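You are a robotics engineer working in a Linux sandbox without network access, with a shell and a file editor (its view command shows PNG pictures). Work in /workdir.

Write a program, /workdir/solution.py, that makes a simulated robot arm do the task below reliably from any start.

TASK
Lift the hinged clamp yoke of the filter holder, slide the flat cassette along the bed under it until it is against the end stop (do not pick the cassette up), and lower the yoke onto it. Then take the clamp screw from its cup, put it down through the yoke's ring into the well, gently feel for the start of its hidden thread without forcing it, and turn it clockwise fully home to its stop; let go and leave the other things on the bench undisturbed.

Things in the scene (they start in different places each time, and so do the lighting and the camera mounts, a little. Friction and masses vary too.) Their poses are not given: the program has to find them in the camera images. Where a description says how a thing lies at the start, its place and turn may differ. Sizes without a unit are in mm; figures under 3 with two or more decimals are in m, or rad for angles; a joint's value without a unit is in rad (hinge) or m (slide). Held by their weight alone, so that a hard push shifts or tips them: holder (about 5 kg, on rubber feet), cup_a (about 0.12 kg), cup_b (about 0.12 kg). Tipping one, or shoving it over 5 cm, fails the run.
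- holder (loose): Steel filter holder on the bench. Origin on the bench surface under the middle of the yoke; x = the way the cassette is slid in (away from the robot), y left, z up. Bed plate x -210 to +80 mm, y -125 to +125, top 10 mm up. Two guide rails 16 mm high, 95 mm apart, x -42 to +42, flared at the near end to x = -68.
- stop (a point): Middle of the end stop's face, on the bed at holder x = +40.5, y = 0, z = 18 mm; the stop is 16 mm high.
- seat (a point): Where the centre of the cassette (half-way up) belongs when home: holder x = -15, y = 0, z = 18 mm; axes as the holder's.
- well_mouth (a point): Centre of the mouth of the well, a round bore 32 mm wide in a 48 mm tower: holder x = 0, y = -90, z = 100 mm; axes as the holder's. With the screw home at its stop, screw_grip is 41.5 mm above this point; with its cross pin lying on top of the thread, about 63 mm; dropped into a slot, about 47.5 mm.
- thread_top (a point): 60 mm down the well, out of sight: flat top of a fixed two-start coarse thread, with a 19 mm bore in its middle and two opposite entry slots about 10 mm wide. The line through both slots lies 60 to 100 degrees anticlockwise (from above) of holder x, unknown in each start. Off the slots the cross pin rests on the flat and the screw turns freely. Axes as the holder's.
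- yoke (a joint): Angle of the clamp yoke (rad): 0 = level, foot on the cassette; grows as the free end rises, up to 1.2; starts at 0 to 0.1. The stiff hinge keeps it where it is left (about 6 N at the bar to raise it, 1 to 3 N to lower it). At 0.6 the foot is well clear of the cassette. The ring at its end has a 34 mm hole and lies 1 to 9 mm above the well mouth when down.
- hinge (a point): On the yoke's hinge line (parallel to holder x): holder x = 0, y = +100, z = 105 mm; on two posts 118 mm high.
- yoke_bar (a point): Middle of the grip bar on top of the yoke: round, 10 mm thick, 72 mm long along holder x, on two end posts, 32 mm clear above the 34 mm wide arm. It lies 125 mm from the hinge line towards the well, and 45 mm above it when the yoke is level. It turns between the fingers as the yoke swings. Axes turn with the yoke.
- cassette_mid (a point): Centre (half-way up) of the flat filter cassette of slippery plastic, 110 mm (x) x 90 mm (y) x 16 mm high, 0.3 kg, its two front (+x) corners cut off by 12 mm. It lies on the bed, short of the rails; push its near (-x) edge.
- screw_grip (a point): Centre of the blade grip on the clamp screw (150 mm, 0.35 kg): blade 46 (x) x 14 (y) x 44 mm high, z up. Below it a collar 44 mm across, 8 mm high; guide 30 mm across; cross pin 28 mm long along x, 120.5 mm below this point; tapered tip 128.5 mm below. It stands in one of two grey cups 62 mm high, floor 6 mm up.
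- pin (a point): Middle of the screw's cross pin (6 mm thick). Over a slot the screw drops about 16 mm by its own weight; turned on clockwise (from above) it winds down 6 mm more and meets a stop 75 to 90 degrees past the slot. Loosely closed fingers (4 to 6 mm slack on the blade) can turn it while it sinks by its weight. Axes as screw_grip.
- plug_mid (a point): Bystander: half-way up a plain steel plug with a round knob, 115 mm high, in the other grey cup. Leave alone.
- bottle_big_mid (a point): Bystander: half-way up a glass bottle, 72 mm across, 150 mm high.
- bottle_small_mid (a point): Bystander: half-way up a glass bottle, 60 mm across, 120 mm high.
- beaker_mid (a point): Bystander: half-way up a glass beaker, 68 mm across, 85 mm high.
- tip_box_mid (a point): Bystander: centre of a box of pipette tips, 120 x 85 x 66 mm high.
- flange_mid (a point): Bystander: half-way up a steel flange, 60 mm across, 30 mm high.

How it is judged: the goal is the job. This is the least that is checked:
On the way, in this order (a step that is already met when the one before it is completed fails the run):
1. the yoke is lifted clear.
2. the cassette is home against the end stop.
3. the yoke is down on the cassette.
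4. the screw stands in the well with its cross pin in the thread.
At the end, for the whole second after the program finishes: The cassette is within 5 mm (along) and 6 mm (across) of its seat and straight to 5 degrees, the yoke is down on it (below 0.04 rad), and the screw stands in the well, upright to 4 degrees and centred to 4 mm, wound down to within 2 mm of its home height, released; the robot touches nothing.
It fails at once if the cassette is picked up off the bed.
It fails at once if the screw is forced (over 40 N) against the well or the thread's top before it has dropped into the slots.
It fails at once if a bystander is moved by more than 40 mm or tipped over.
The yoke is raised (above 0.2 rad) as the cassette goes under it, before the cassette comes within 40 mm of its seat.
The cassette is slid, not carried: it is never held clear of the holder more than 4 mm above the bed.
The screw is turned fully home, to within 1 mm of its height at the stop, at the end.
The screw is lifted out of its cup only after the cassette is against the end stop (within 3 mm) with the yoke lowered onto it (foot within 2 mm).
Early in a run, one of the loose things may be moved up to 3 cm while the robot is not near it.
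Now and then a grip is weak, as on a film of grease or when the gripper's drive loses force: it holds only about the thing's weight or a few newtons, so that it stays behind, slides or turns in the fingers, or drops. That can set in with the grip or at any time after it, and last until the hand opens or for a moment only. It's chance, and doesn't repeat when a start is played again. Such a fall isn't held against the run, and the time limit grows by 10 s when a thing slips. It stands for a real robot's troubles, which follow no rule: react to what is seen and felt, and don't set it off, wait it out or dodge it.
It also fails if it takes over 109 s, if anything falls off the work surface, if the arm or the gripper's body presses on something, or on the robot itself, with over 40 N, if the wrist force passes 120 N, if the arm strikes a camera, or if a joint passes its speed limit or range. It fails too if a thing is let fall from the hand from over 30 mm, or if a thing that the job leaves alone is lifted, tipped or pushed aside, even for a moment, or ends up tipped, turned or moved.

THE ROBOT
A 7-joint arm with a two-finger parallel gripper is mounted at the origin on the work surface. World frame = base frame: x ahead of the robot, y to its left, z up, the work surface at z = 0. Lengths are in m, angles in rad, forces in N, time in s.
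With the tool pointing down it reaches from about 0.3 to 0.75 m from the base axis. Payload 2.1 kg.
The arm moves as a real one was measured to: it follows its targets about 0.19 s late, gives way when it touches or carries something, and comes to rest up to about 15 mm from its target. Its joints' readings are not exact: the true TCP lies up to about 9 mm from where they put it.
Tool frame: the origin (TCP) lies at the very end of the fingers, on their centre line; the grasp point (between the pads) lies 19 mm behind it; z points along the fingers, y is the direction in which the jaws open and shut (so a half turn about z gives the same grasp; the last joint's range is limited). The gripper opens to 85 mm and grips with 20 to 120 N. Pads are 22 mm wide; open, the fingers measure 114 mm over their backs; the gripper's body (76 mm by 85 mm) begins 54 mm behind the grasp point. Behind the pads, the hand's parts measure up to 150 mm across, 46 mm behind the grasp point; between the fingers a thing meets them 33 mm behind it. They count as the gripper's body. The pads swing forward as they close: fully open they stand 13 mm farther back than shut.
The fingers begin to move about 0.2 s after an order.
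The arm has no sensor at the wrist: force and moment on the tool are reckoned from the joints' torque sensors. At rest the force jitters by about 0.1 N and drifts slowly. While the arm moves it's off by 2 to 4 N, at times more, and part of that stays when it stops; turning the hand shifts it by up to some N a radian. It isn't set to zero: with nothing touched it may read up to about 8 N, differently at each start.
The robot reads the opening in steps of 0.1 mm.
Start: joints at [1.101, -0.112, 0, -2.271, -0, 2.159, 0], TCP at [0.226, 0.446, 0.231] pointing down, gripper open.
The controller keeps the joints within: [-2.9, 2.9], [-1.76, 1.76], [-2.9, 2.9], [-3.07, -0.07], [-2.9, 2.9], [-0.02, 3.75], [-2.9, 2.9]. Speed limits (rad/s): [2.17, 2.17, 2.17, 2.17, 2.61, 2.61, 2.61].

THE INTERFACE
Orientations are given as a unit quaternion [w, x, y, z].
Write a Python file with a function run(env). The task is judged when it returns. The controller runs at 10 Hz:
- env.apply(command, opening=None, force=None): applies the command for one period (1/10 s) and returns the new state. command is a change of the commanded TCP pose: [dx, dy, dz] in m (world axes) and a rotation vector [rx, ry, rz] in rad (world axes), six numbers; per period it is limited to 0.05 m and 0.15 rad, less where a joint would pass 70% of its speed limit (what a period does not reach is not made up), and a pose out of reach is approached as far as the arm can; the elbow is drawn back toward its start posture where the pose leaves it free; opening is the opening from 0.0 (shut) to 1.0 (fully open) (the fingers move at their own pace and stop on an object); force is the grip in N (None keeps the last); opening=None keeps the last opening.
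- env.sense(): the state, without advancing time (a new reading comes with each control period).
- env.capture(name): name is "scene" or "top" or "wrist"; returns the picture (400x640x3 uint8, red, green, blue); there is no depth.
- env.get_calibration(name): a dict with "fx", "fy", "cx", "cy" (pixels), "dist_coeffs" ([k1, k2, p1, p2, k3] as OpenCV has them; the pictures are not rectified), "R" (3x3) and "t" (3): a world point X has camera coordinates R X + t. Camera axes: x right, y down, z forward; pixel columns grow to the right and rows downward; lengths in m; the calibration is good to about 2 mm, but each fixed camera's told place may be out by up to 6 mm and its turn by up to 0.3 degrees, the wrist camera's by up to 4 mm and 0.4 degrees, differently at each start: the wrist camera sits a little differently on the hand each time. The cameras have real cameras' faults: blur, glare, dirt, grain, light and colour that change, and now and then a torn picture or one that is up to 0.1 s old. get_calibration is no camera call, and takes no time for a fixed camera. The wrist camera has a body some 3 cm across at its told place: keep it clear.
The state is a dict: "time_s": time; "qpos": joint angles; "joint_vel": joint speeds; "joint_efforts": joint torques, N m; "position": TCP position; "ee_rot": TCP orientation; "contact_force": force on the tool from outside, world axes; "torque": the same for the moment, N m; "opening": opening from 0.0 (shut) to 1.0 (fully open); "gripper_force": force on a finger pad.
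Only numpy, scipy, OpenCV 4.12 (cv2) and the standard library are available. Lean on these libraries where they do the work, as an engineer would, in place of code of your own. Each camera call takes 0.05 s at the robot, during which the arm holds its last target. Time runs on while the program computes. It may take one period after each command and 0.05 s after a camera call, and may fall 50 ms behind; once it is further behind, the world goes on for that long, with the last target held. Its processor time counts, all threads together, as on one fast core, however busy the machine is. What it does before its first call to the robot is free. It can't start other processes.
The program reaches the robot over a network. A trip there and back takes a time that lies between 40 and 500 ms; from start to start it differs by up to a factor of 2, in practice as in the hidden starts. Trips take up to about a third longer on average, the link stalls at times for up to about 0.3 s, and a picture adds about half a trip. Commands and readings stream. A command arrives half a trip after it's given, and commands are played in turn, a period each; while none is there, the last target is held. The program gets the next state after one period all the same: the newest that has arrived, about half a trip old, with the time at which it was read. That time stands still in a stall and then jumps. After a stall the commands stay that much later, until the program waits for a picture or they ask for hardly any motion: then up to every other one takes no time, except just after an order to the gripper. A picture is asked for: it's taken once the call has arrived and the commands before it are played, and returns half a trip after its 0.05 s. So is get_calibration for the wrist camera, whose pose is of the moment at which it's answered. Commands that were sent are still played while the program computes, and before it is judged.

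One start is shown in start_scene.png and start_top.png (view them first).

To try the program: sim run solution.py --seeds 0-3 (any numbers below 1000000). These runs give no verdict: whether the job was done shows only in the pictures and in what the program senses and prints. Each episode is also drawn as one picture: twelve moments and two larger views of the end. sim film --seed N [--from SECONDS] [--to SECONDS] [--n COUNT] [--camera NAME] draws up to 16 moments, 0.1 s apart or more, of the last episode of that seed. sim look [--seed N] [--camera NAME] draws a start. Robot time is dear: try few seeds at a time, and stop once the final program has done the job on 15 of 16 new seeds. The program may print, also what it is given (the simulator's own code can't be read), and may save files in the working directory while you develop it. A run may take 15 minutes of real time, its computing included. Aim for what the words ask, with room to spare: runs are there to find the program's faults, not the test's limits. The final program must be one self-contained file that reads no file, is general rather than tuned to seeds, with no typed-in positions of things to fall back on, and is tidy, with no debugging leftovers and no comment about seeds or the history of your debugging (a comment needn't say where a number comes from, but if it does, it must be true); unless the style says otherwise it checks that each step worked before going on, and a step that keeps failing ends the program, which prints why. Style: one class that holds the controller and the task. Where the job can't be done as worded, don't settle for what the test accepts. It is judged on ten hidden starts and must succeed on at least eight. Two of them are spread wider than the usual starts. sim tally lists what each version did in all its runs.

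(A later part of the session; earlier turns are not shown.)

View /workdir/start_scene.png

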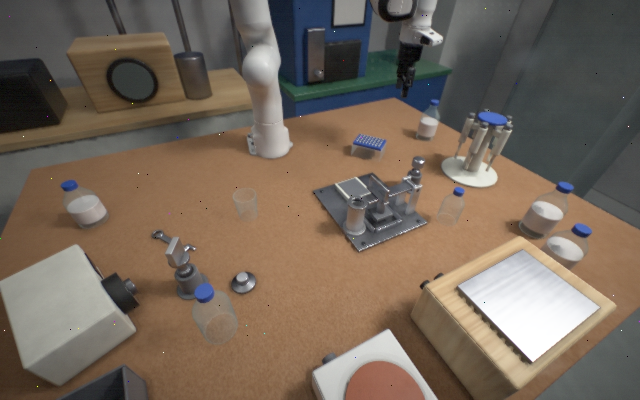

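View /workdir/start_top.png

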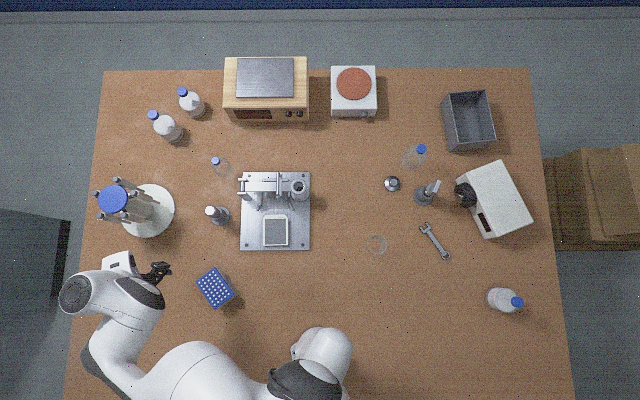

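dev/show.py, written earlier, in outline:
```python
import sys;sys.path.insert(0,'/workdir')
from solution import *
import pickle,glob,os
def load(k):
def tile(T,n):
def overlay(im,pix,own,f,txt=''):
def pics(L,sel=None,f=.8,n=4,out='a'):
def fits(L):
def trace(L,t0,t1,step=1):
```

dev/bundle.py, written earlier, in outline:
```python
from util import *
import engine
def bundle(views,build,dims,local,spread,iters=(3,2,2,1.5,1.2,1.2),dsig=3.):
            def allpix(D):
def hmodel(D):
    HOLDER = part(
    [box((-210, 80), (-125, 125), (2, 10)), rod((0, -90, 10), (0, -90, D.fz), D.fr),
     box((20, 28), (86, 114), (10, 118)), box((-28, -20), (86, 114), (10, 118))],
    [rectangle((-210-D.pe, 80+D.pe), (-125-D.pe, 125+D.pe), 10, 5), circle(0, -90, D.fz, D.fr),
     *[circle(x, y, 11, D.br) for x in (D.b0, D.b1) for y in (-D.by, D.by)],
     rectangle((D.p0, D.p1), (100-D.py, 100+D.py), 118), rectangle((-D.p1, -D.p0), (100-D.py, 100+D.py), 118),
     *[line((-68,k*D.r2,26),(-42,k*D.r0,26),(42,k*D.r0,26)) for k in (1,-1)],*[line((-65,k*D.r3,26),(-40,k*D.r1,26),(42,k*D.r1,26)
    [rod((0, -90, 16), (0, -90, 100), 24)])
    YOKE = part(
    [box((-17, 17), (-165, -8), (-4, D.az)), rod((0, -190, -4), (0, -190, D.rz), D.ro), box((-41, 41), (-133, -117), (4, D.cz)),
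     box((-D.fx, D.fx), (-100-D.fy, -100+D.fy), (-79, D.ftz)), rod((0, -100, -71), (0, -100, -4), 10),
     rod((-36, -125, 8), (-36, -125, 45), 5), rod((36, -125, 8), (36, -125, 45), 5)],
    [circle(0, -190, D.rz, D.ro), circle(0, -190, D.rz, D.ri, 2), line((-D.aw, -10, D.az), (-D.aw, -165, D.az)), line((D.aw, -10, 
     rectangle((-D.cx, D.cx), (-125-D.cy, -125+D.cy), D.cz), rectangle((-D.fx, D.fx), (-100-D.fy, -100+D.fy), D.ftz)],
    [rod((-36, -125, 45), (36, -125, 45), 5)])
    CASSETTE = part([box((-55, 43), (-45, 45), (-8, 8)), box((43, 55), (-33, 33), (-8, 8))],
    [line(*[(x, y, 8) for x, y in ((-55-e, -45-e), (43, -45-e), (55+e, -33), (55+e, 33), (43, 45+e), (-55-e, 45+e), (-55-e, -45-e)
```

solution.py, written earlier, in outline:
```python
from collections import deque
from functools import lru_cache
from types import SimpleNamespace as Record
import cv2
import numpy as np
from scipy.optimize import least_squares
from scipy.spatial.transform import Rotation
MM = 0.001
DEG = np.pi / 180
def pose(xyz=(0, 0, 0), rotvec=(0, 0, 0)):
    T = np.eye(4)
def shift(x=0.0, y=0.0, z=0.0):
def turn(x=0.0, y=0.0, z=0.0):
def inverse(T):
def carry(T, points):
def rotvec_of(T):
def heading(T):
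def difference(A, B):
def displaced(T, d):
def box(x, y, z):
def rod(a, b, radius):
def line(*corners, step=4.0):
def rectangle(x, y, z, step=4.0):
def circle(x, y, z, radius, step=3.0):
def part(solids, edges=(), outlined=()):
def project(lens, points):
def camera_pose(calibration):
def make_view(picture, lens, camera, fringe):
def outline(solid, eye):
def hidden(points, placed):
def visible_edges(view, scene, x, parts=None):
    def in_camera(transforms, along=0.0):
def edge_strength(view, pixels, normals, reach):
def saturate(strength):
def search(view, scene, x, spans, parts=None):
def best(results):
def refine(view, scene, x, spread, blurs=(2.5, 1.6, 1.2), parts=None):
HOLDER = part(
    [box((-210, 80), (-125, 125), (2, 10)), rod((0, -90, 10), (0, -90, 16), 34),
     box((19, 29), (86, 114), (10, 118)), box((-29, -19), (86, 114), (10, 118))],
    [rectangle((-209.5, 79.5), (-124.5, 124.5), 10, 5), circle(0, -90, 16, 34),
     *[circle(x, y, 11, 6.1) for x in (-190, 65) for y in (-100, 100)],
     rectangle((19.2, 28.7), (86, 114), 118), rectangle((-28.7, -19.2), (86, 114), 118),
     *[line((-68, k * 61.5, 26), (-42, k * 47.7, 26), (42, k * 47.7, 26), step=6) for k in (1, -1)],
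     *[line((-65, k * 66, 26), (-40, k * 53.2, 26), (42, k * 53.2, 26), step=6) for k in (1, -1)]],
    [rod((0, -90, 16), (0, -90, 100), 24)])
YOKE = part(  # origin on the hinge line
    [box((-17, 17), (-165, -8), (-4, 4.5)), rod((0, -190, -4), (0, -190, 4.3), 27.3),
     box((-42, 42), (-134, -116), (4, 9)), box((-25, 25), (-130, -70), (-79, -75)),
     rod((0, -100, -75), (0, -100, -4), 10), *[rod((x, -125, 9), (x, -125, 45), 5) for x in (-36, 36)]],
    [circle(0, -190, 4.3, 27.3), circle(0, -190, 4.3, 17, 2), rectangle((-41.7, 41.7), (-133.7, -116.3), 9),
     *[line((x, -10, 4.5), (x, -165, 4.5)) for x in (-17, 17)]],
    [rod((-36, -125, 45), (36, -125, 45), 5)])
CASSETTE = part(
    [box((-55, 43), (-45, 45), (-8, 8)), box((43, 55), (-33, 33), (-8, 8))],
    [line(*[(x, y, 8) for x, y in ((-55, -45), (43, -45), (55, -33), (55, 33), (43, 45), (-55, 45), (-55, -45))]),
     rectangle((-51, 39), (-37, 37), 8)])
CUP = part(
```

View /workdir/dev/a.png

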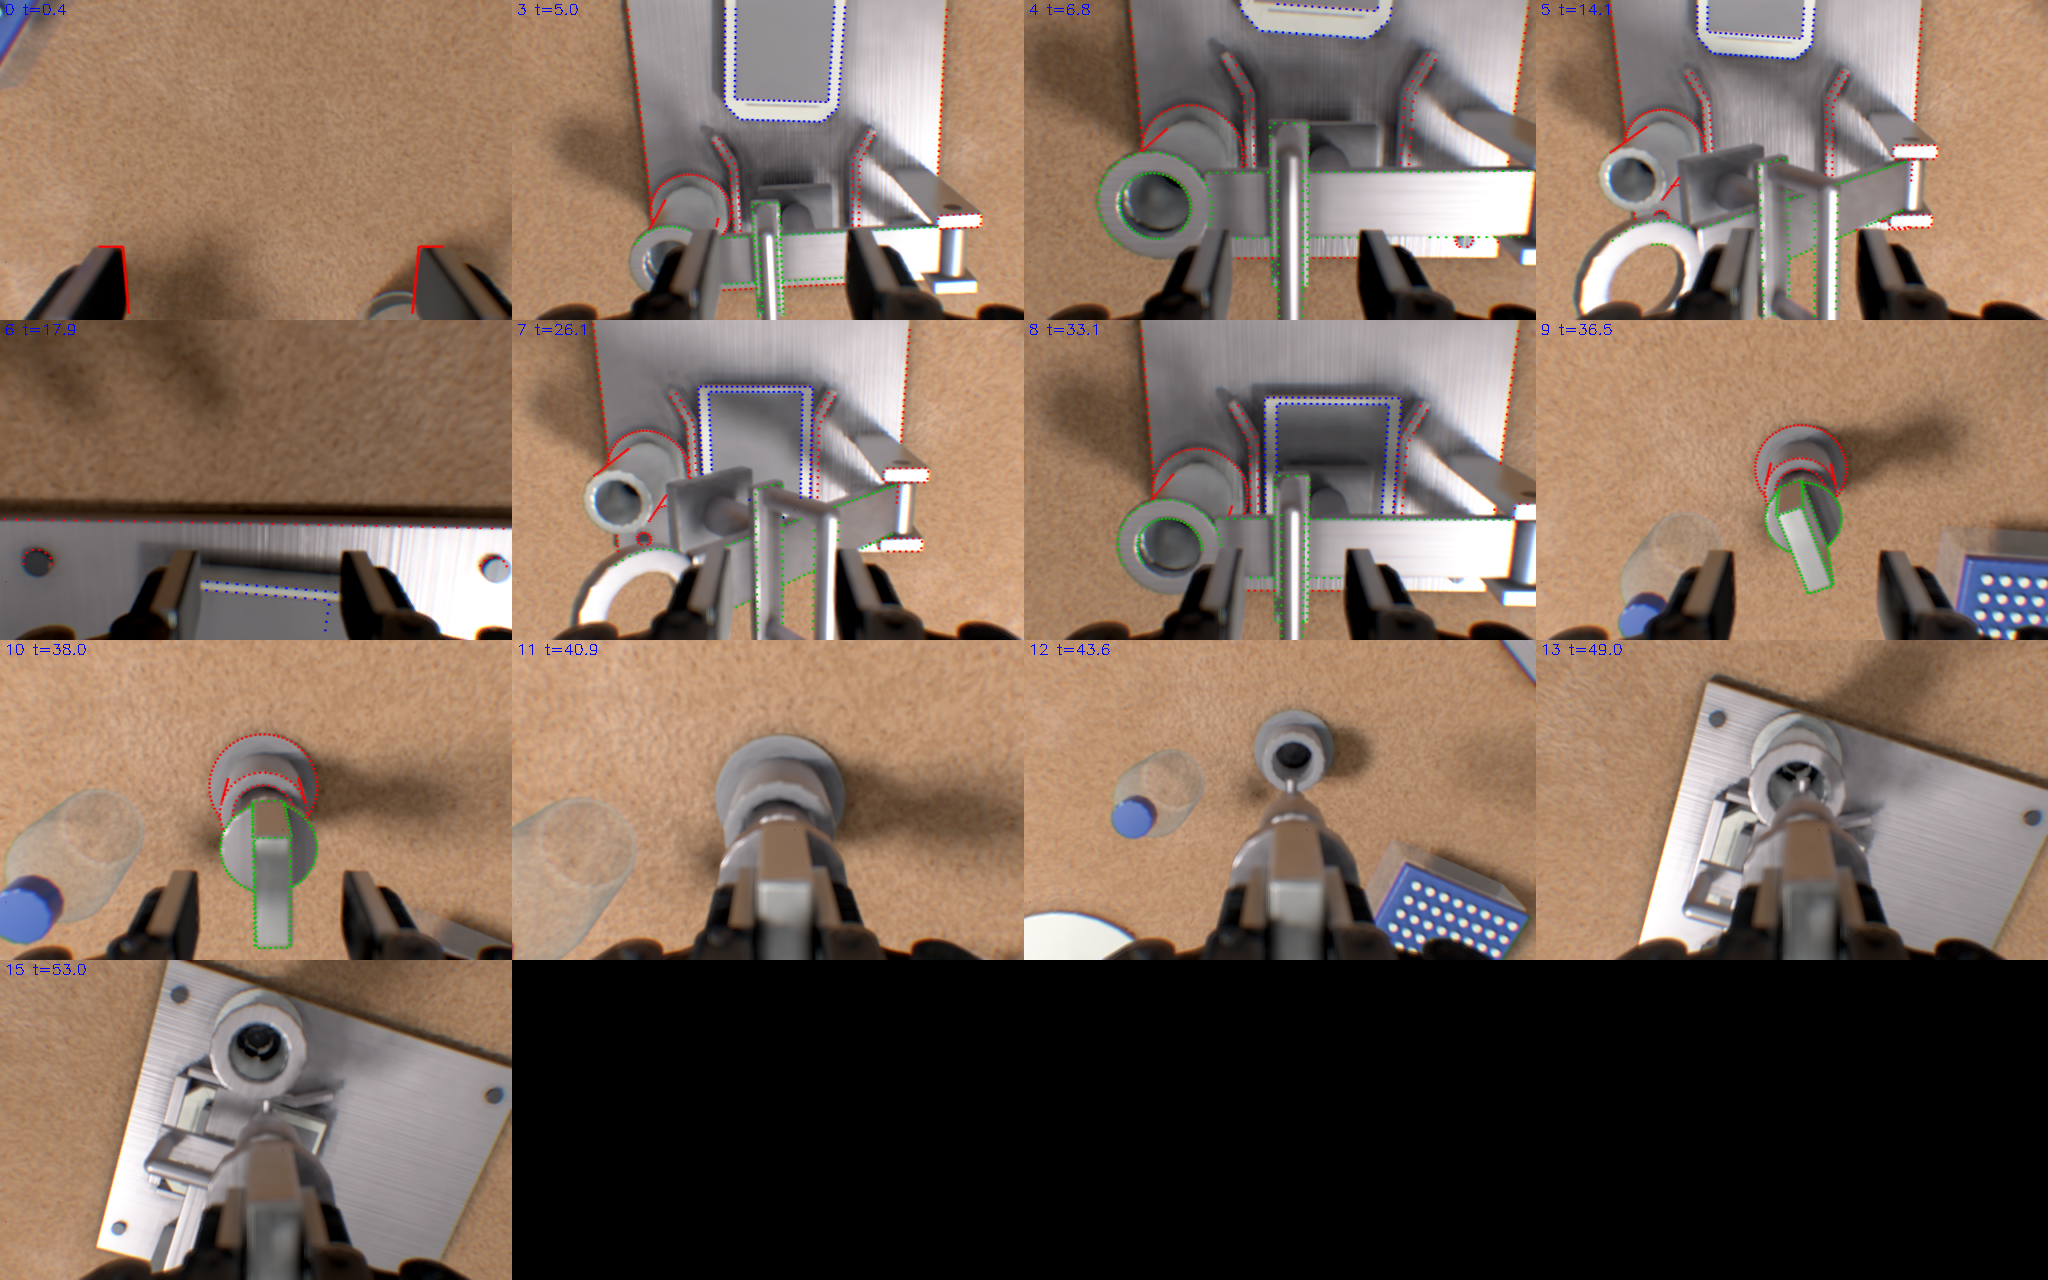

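```bash
cd /workdir; python3 dev/show.py '' 'z=lambda im,f:cv2.resize((255*(im[...,::-1]/255.)**.75).astype(np.uint8),None,fx=f,fy=f,interpolation=cv2.INTER_CUBIC)
P=L["pics"];cv2.imwrite("dev/a.png",np.hstack([z(P[i]["im"][130:400,245:420],3.6) for i in (12,13,15)]));pics(L,[5,7],1.5,2,"b")'
```

View /workdir/dev/a.png

View /workdir/dev/b.png

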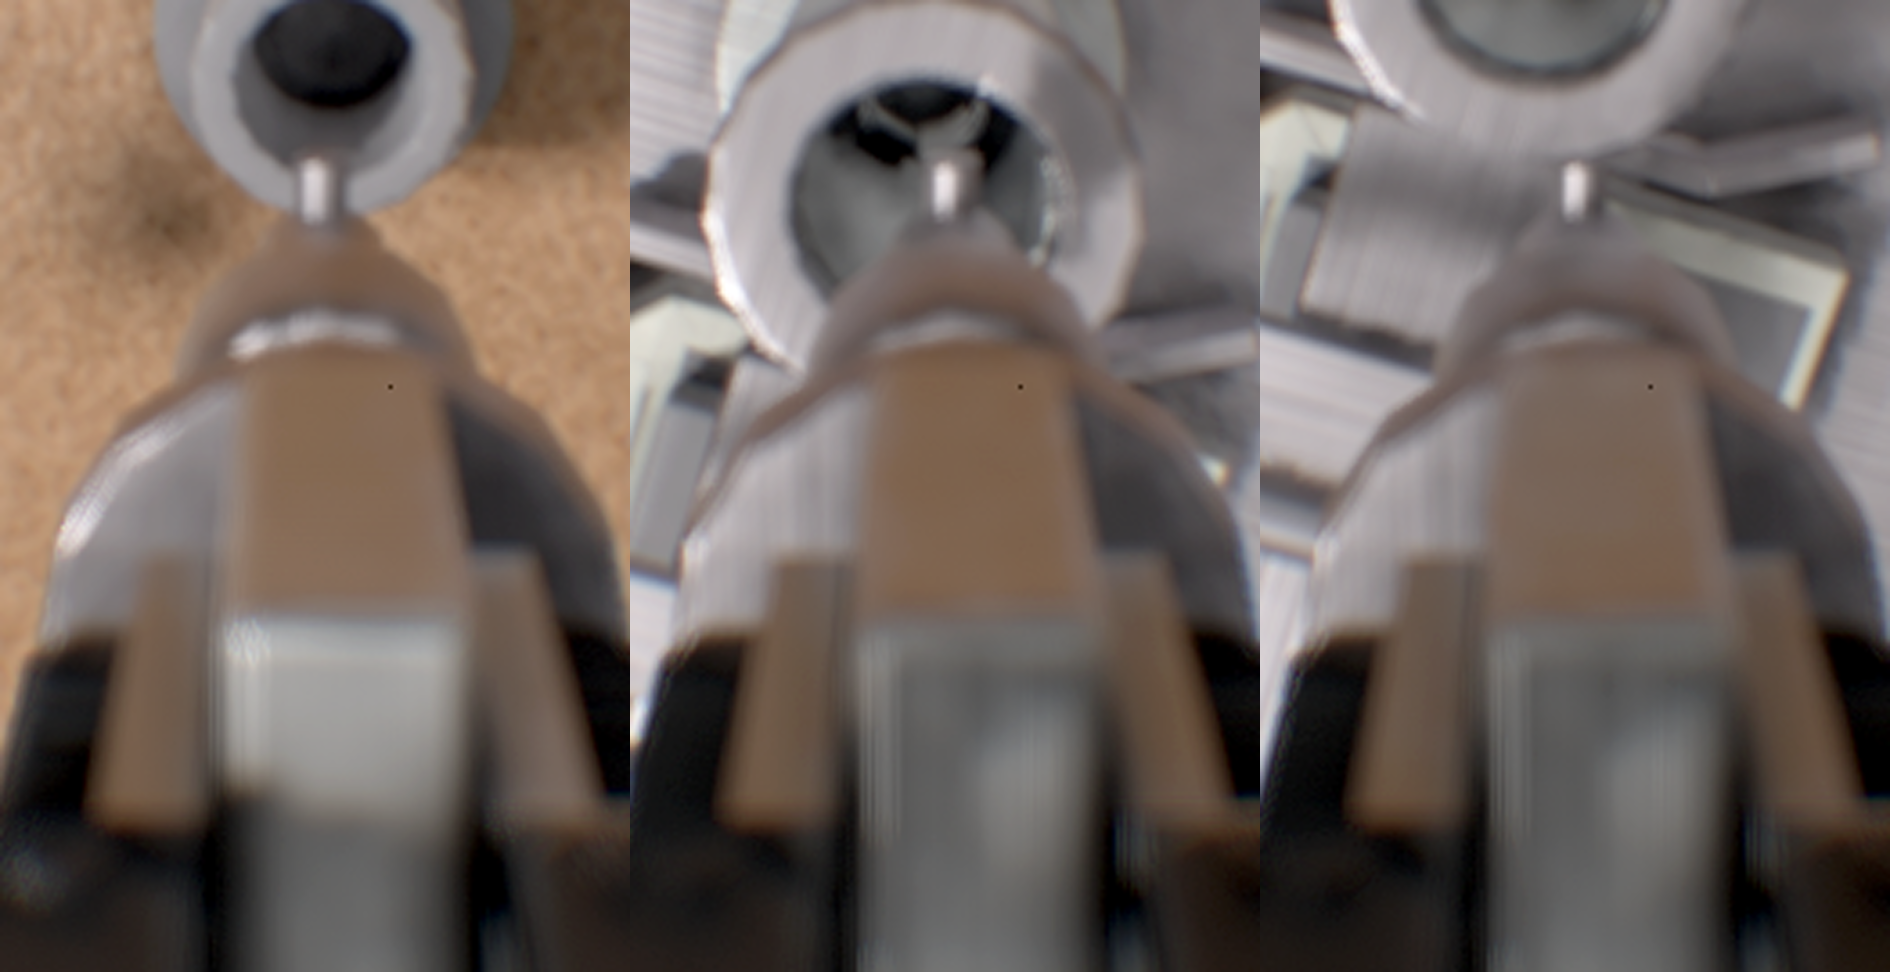

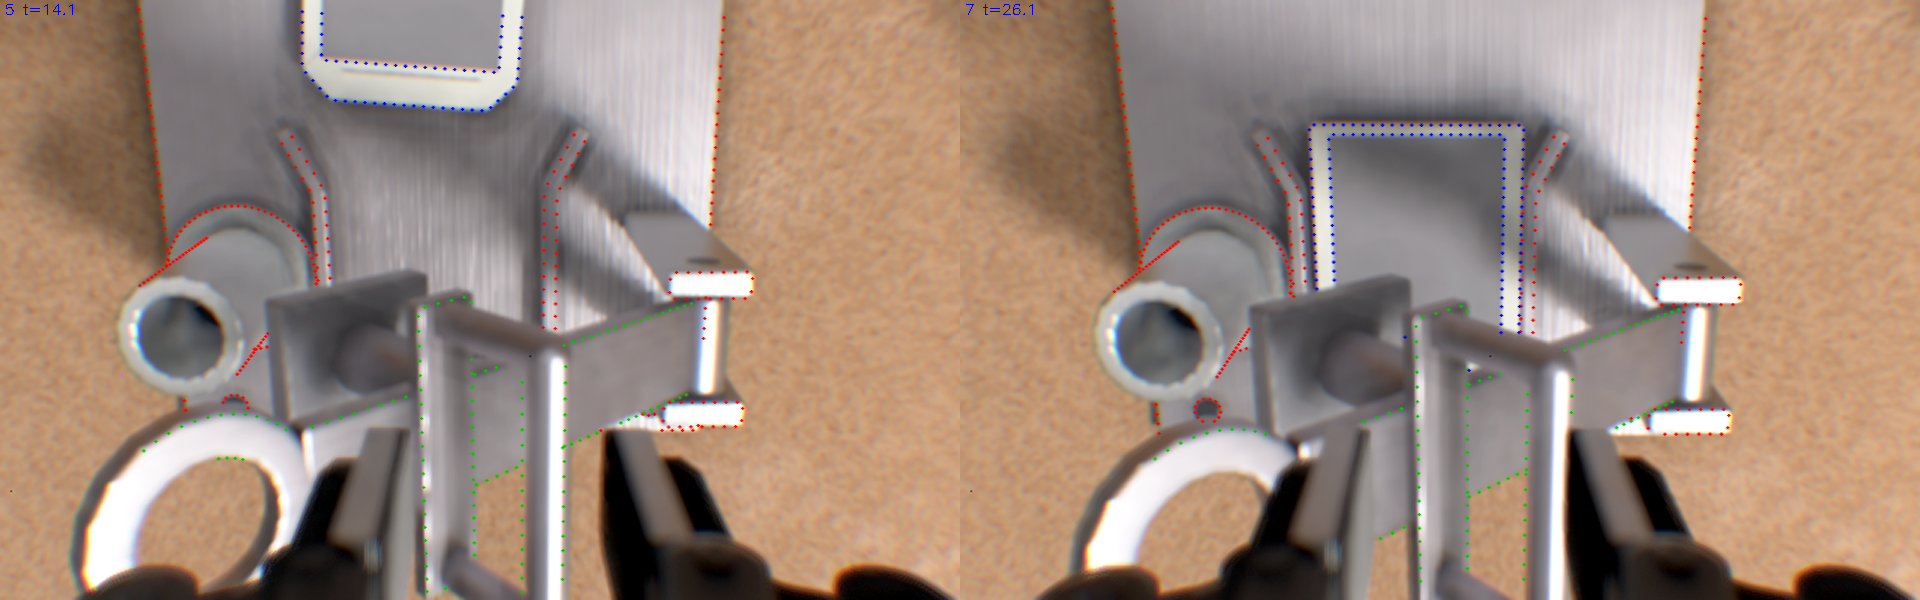

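```bash
cd /workdir; cat > dev/t17.py <<'E'
from show import *
import bundle as B
L=load('')
def screw(D):
    D=Record(**D)
    return part([box((-23,23),(-7,7),(-22,22)),rod((0,0,-30),(0,0,-22),22),rod((0,0,D.g1),(0,0,-62),15),rod((0,0,-123),(0,0,D.g1),D.sr)],
      [rectangle((-D.bx,D.bx),(-6.4,6.4),22,1),circle(0,0,-22,D.cr,1),circle(0,0,-30,D.cr,1),circle(0,0,D.g1,15,1),circle(0,0,D.g0,15,1),circle(0,0,D.s1,D.sr,1),*[line((x,y,-22),(x,y,22),step=2) for x in(-22.5,22.5) for y in(-D.sy,D.sy)],
      *[line((k*9,-3,-120.5),(k*D.pl,-3,-120.5),(k*D.pl,3,-120.5),(k*9,3,-120.5),step=.6) for k in (1,-1)]])
D0=dict(g0=-64,g1=-90,sr=9,s1=-123,bx=22.4,cr=22,sy=7,pl=14.5)
V=[];X=[];T=[]
for i in (11,12,13,15):
    p=L['pics'][i];st=p['st'];ih=st['in_hand'];V.append(make_view(p['im'],L['cal_wrist'],st['mount'],.0074));X.append(np.zeros(6))
print(ih[:3,3]*1e3,rotvec_of(ih@DOWN)/DEG)
def build(D,i):
    S=screw(D);return lambda x:[(S,ih@pose(x[:3],x[3:])),(fingers(13),np.eye(4))]
def dr(D):
    T=[]
    for i in (1,2,3):
        e=visible_edges(V[i],build(D,i),X[i]);T.append(overlay(V[i].picture,e.pixels,e.owners,3.6)[540:1300,880:1510])
    return np.hstack(T)
for i in range(4):
    X[i],_=search(V[i],build(D0,i),X[i],{0:span(.003,.0005),1:span(.003,.0005),3:span(.04,.005),4:span(.02,.005)});print(X[i]*1e3)
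a=dr(D0)
D,X[1:]=B.bundle(V[1:],build,D0,X[1:],[.0005,.001,.001,.02,.005,.02],(3,3,2,2,1.5,1.5,1.5),4)
for x in X:print(x*1e3)
cv2.imwrite('dev/a.png',np.vstack([a,dr(D)]))
cv2.imwrite('dev/b.png',cv2.resize(L['pics'][14]['im'][100:280,240:440,::-1],None,fx=5,fy=5,interpolation=cv2.INTER_CUBIC))
E
python3 dev/t17.py
```

View /workdir/dev/a.png

View /workdir/dev/b.png

```text
[  0.79  -0.36 -12.52] [0.13 0.25 0.02]
[  0.   0.   0. -10. -20.   0.]
[  0.   0.   0.  -0. -10.   0.]
[ -0.5   0.    0.   -5.  -20.    0. ]
[ -0.5   0.    0.   -0.  -10.    0. ]
g0=-60.9(0.9)  g1=-87.8(1.2)  sr=9.2(0.5)  s1=-123.5(2.6)  bx=23.1(0.3)  cr=22.3(0.1)  sy=6.9(0.1)  pl=15.9(0.4)
[  0.   0.   0. -10. -20.   0.]
[ -0.06  -0.25   0.42   1.31 -13.33 -15.74]
[ -0.37  -0.14   0.74   0.74 -17.27  -8.85]
[ -0.18  -0.09   0.28   3.38 -10.09  -6.85]
```

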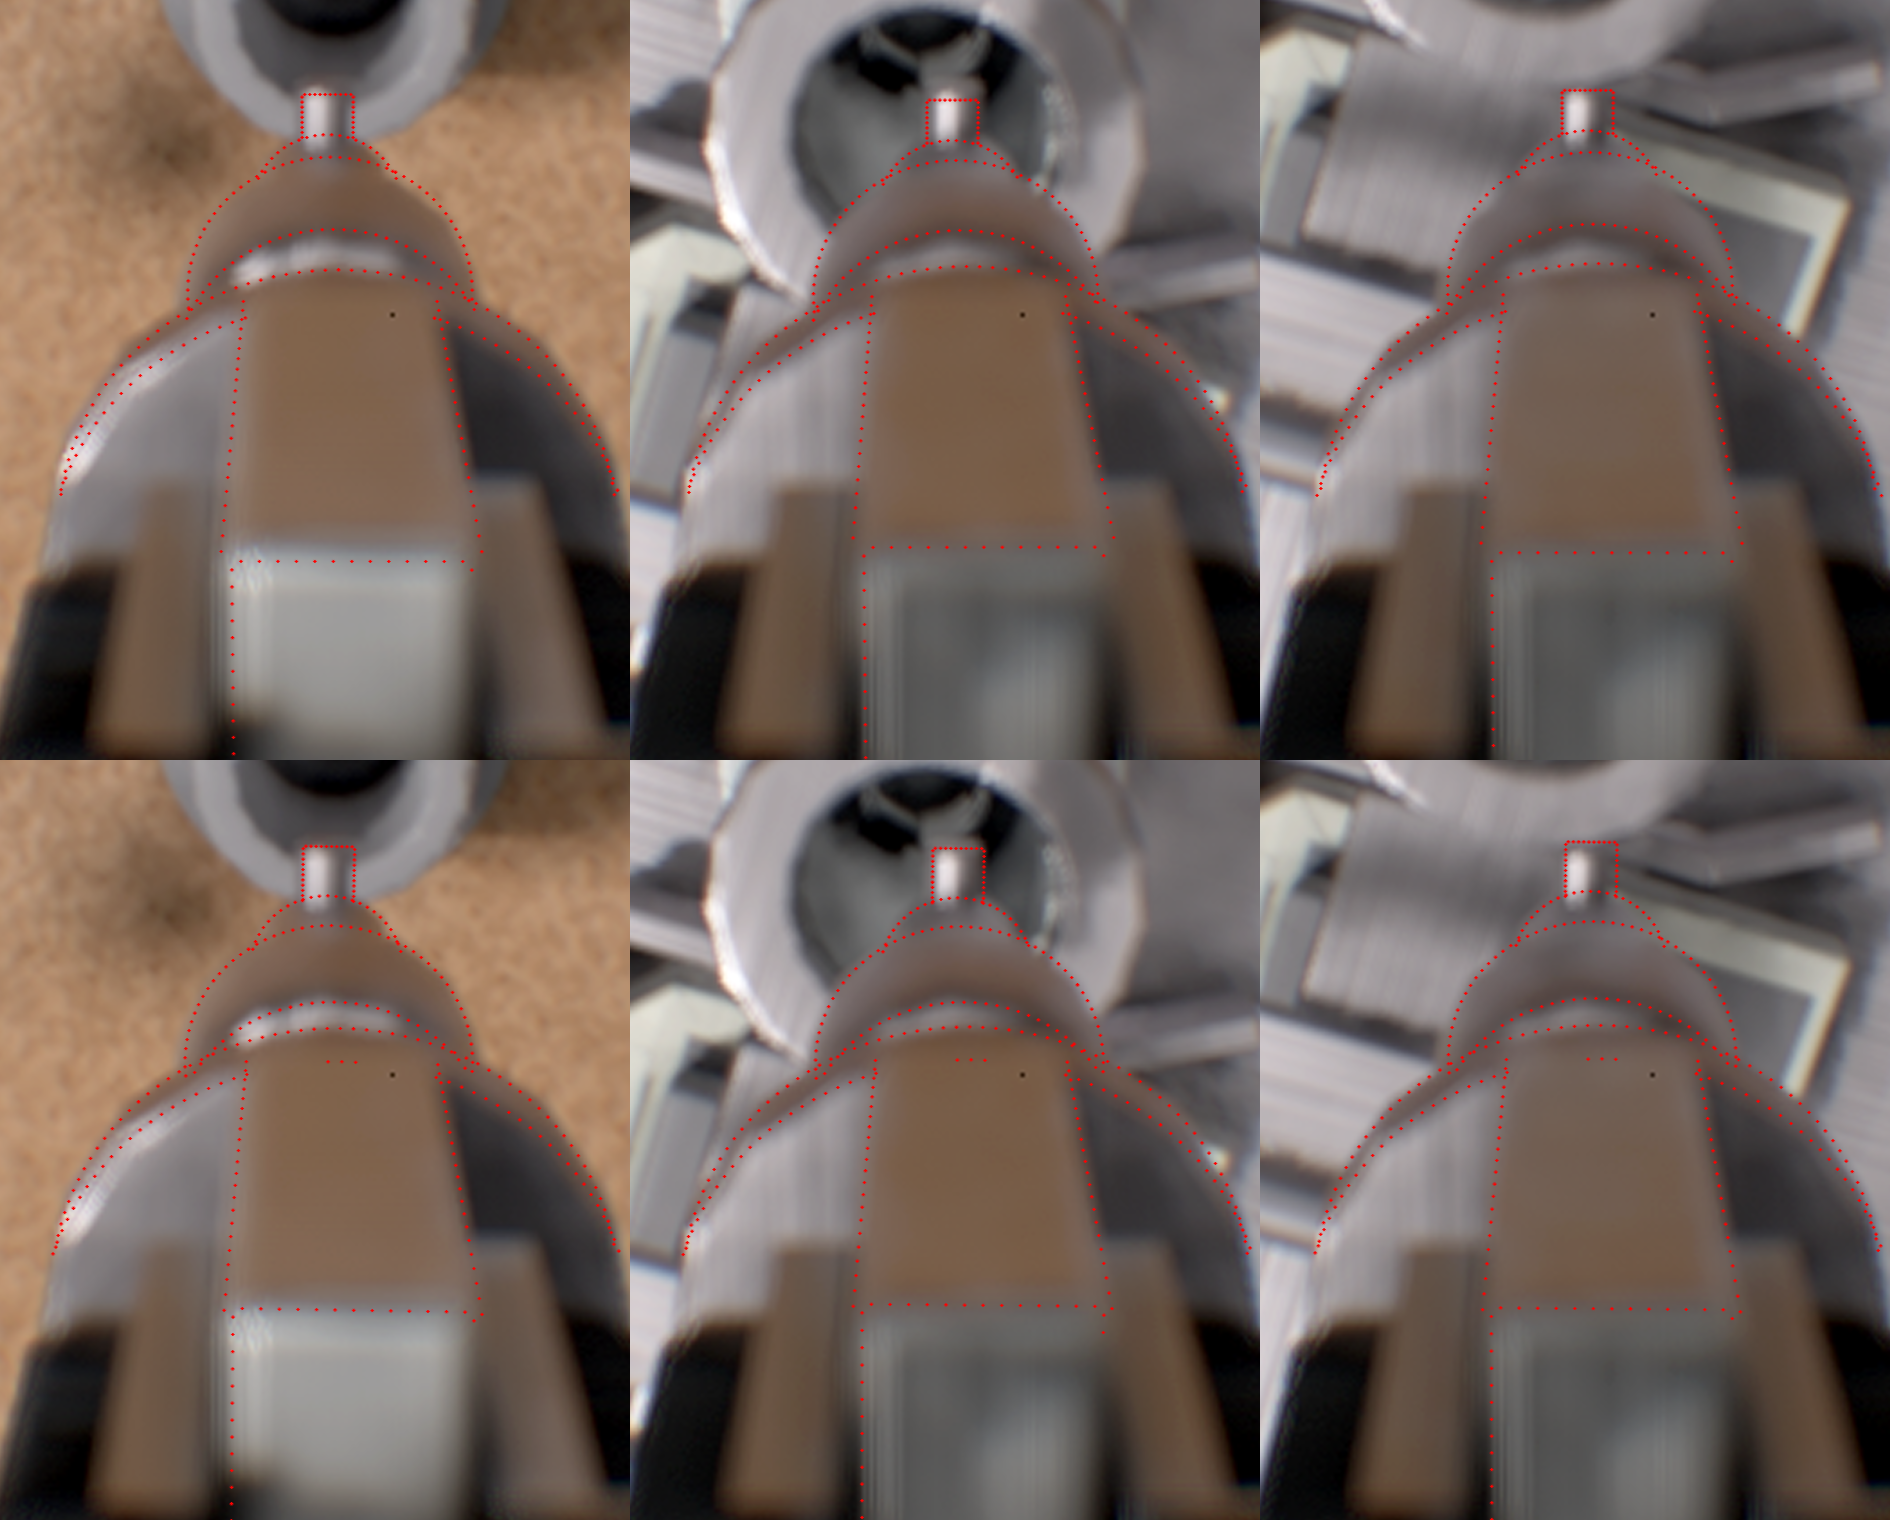

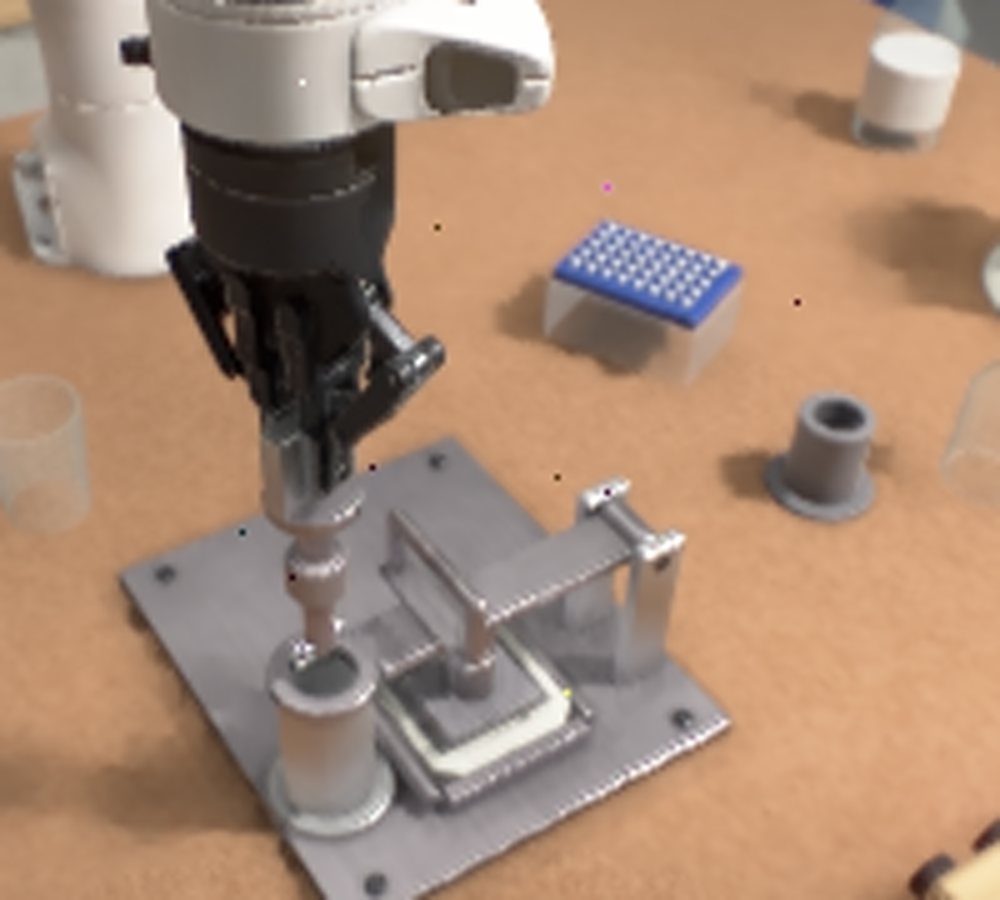

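```bash
cd /workdir; cat > dev/armsim.py <<'E'
from show import *
import solution as S
MASS=[(4.97,(0,0,-.05),.01),(.65,(0,-.03,0),.01),(3.23,(.03,.04,-.07),.025),(3.59,(-.05,.1,.03),.025),(1.23,(-.01,.04,-.04),.025),(1.67,(.06,-.01,-.01),.004),(1.8,(0,0,.025),.005)]
KD=np.diag([4,6,5,5,3,2,1.]);KXD=np.diag([37,37,37,2,2,2.])
Q0=np.array([1.101,-.112,0,-2.271,0,2.159,0])
class Arm:
    def __init__(s,q,fr=1.,bias=1.,trip=.11,tf=.06,damp=1.,arm=.1,seed=0):
        s.q=q.copy();s.v=np.zeros(7);s.qd=q.copy();s.qf=q.copy();s.cmd=s.fk(q);s.t=0;s.trip=trip;s.tf=tf;s.damp=damp;s.arm=arm
        s.fr=np.array([.5,1.02,.5,.84,.85,.76,.34])*fr;s.bias=S.TORQUE_BIAS*bias;s.hist=[];s.push();s.rng=np.random.default_rng(seed);s.ext=np.zeros(3)
    def fk(s,q):return joint_frames(q)[-1]@FLANGE_TO_TCP
    def push(s):s.hist.append((s.t,s.q.copy(),s.v.copy()))
    def sense(s):
        t,q,v=s.hist[max(0,len(s.hist)-1-int(round(s.trip/.01)))];T=s.fk(q)
        return dict(time_s=t,qpos=q,joint_vel=v+s.rng.normal(0,.0015,7),position=T[:3,3],ee_rot=Rotation.from_matrix(T[:3,:3]).as_quat(scalar_first=True),opening=1.,contact_force=np.zeros(3),torque=np.zeros(3),gripper_force=0)
    def apply(s,c,**k):
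        s.cmd=displaced(s.cmd,np.array(c));q=s.qd.copy()
        for i in range(3):
            F=joint_frames(q);T=F[-1]@FLANGE_TO_TCP;J=jacobian(F,T[:3,3]);P=np.linalg.pinv(J);q=q+P@difference(s.cmd,T)
            if i==0:q=q+.038*(np.eye(7)-P@J)@np.r_[0,0,-q[2],0,0,0,0]*2
        old=s.qd;s.qd=q;F=joint_frames(s.q);Jf=jacobian(F,F[-1,:3,3]);Jt=jacobian(F,(F[-1]@FLANGE_TO_TCP)[:3,3]);M=np.eye(7)*s.arm
        for i,(m,c_,I) in enumerate(MASS):
            J=jacobian(F,carry(F[i],c_));J[:,i+1:]=0;M+=m*J[:3].T@J[:3]+I*J[3:].T@J[3:]
        K=JOINT_STIFFNESS+Jf.T@FLANGE_STIFFNESS@Jf;D=KD+Jf.T@KXD@Jf+np.eye(7)*s.damp;dt=.01;A=M/dt+D+K*dt
        for n in range(10):
            s.qf+=(old+(q-old)*(n+1)/10-s.qf)*min(1,dt/s.tf)
            b=M@s.v/dt+K@(s.qf-s.q)-s.bias+Jt[:3].T@s.ext;v=s.v
            for it in range(8):
                for j in range(7):
                    r=b[j]-A[j]@v+A[j,j]*v[j];v[j]=np.sign(r)*max(abs(r)-s.fr[j],0)/A[j,j]
            s.q=s.q+v*dt;s.t+=dt;s.push()
        return s.sense()
if __name__=='__main__':
    L=load('221089');G=L['log'];picat={p['i']:p for p in L['pics']}
    for tf,damp,arm in ((.01,0,.1),(.01,1,.1),(.03,0,.1),(.03,0,.3),(.06,0,.1)):
        a=Arm(G[0]['s']['qpos'],tf=tf,damp=damp,arm=arm,trip=.11);E=[]
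        for i,l in enumerate(G):
            if i and l['s']['time_s']-G[i-1]['s']['time_s']>.25:
                for _ in range(int(round((l['s']['time_s']-G[i-1]['s']['time_s'])/.1))-1):a.apply(np.zeros(6))
            t=l['s']['time_s'];a.ext=np.array([0,0,-3.4*(t>41)])
            st=a.apply(difference(l['sent'],a.cmd));E.append(np.r_[t,(st['position']-l['s']['position'])*1e3])
        E=np.array(E);m=((E[:,0]>2)&(E[:,0]<8))|((E[:,0]>12.5)&(E[:,0]<20))|(E[:,0]>32);print(tf,damp,arm,np.sqrt((E[m,1:]**2).mean(0)),np.median(abs(E[m,1:]),0))
    print(E[E[:,0]>45][::3])
E
python3 dev/armsim.py
```

```text
0.01 0 0.1 [ 8.9 14.8 12.4] [1.2 1.4 1.8]
0.01 1 0.1 [ 8.4 14.3 11.8] [1.1 1.4 1.6]
0.03 0 0.1 [ 7.8 12.8 11.2] [1.1 1.4 1.7]
0.03 0 0.3 [ 7.9 12.8 11.1] [1.6 1.4 1.9]
0.06 0 0.1 [6.3 9.8 9.4] [1.  1.4 1.5]
[[ 45.    2.4 -25.5   2. ]
 [ 45.3   1.4 -25.1  -0.6]
 [ 45.6   3.8 -16.2 -15.2]
 [ 45.9   1.   -2.6  -1.4]
 [ 46.2   2.1   0.3   2.5]
 [ 46.5   2.5  -1.1   3.4]
 [ 46.8   1.3  -0.9   2. ]
 [ 47.1   0.9  -1.    1.3]
 [ 47.4   0.8  -1.    1.1]
 [ 47.7   1.   -0.9   1.2]
 [ 48.    1.   -0.9   1.3]
 [ 48.3   1.   -1.1   1.3]
 [ 48.6   1.1  -0.7   1.3]
 [ 49.5   1.1  -0.4   1.2]
 [ 49.8  -0.5   7.    3.7]
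 [ 50.1   1.    0.2   2.5]
 [ 50.4   0.6  -0.1   1.5]
 [ 50.7  -0.8  -0.    2.3]
 [ 51.    0.3   0.1   2.2]
 [ 51.3   1.2  -0.5   1.8]
 [ 51.6   1.2  -0.8   1.8]
 [ 51.9   0.8  -0.7   1.7]
 [ 52.2   0.9  -0.8   1.7]
 [ 52.5   0.9  -0.8   1.2]]
```

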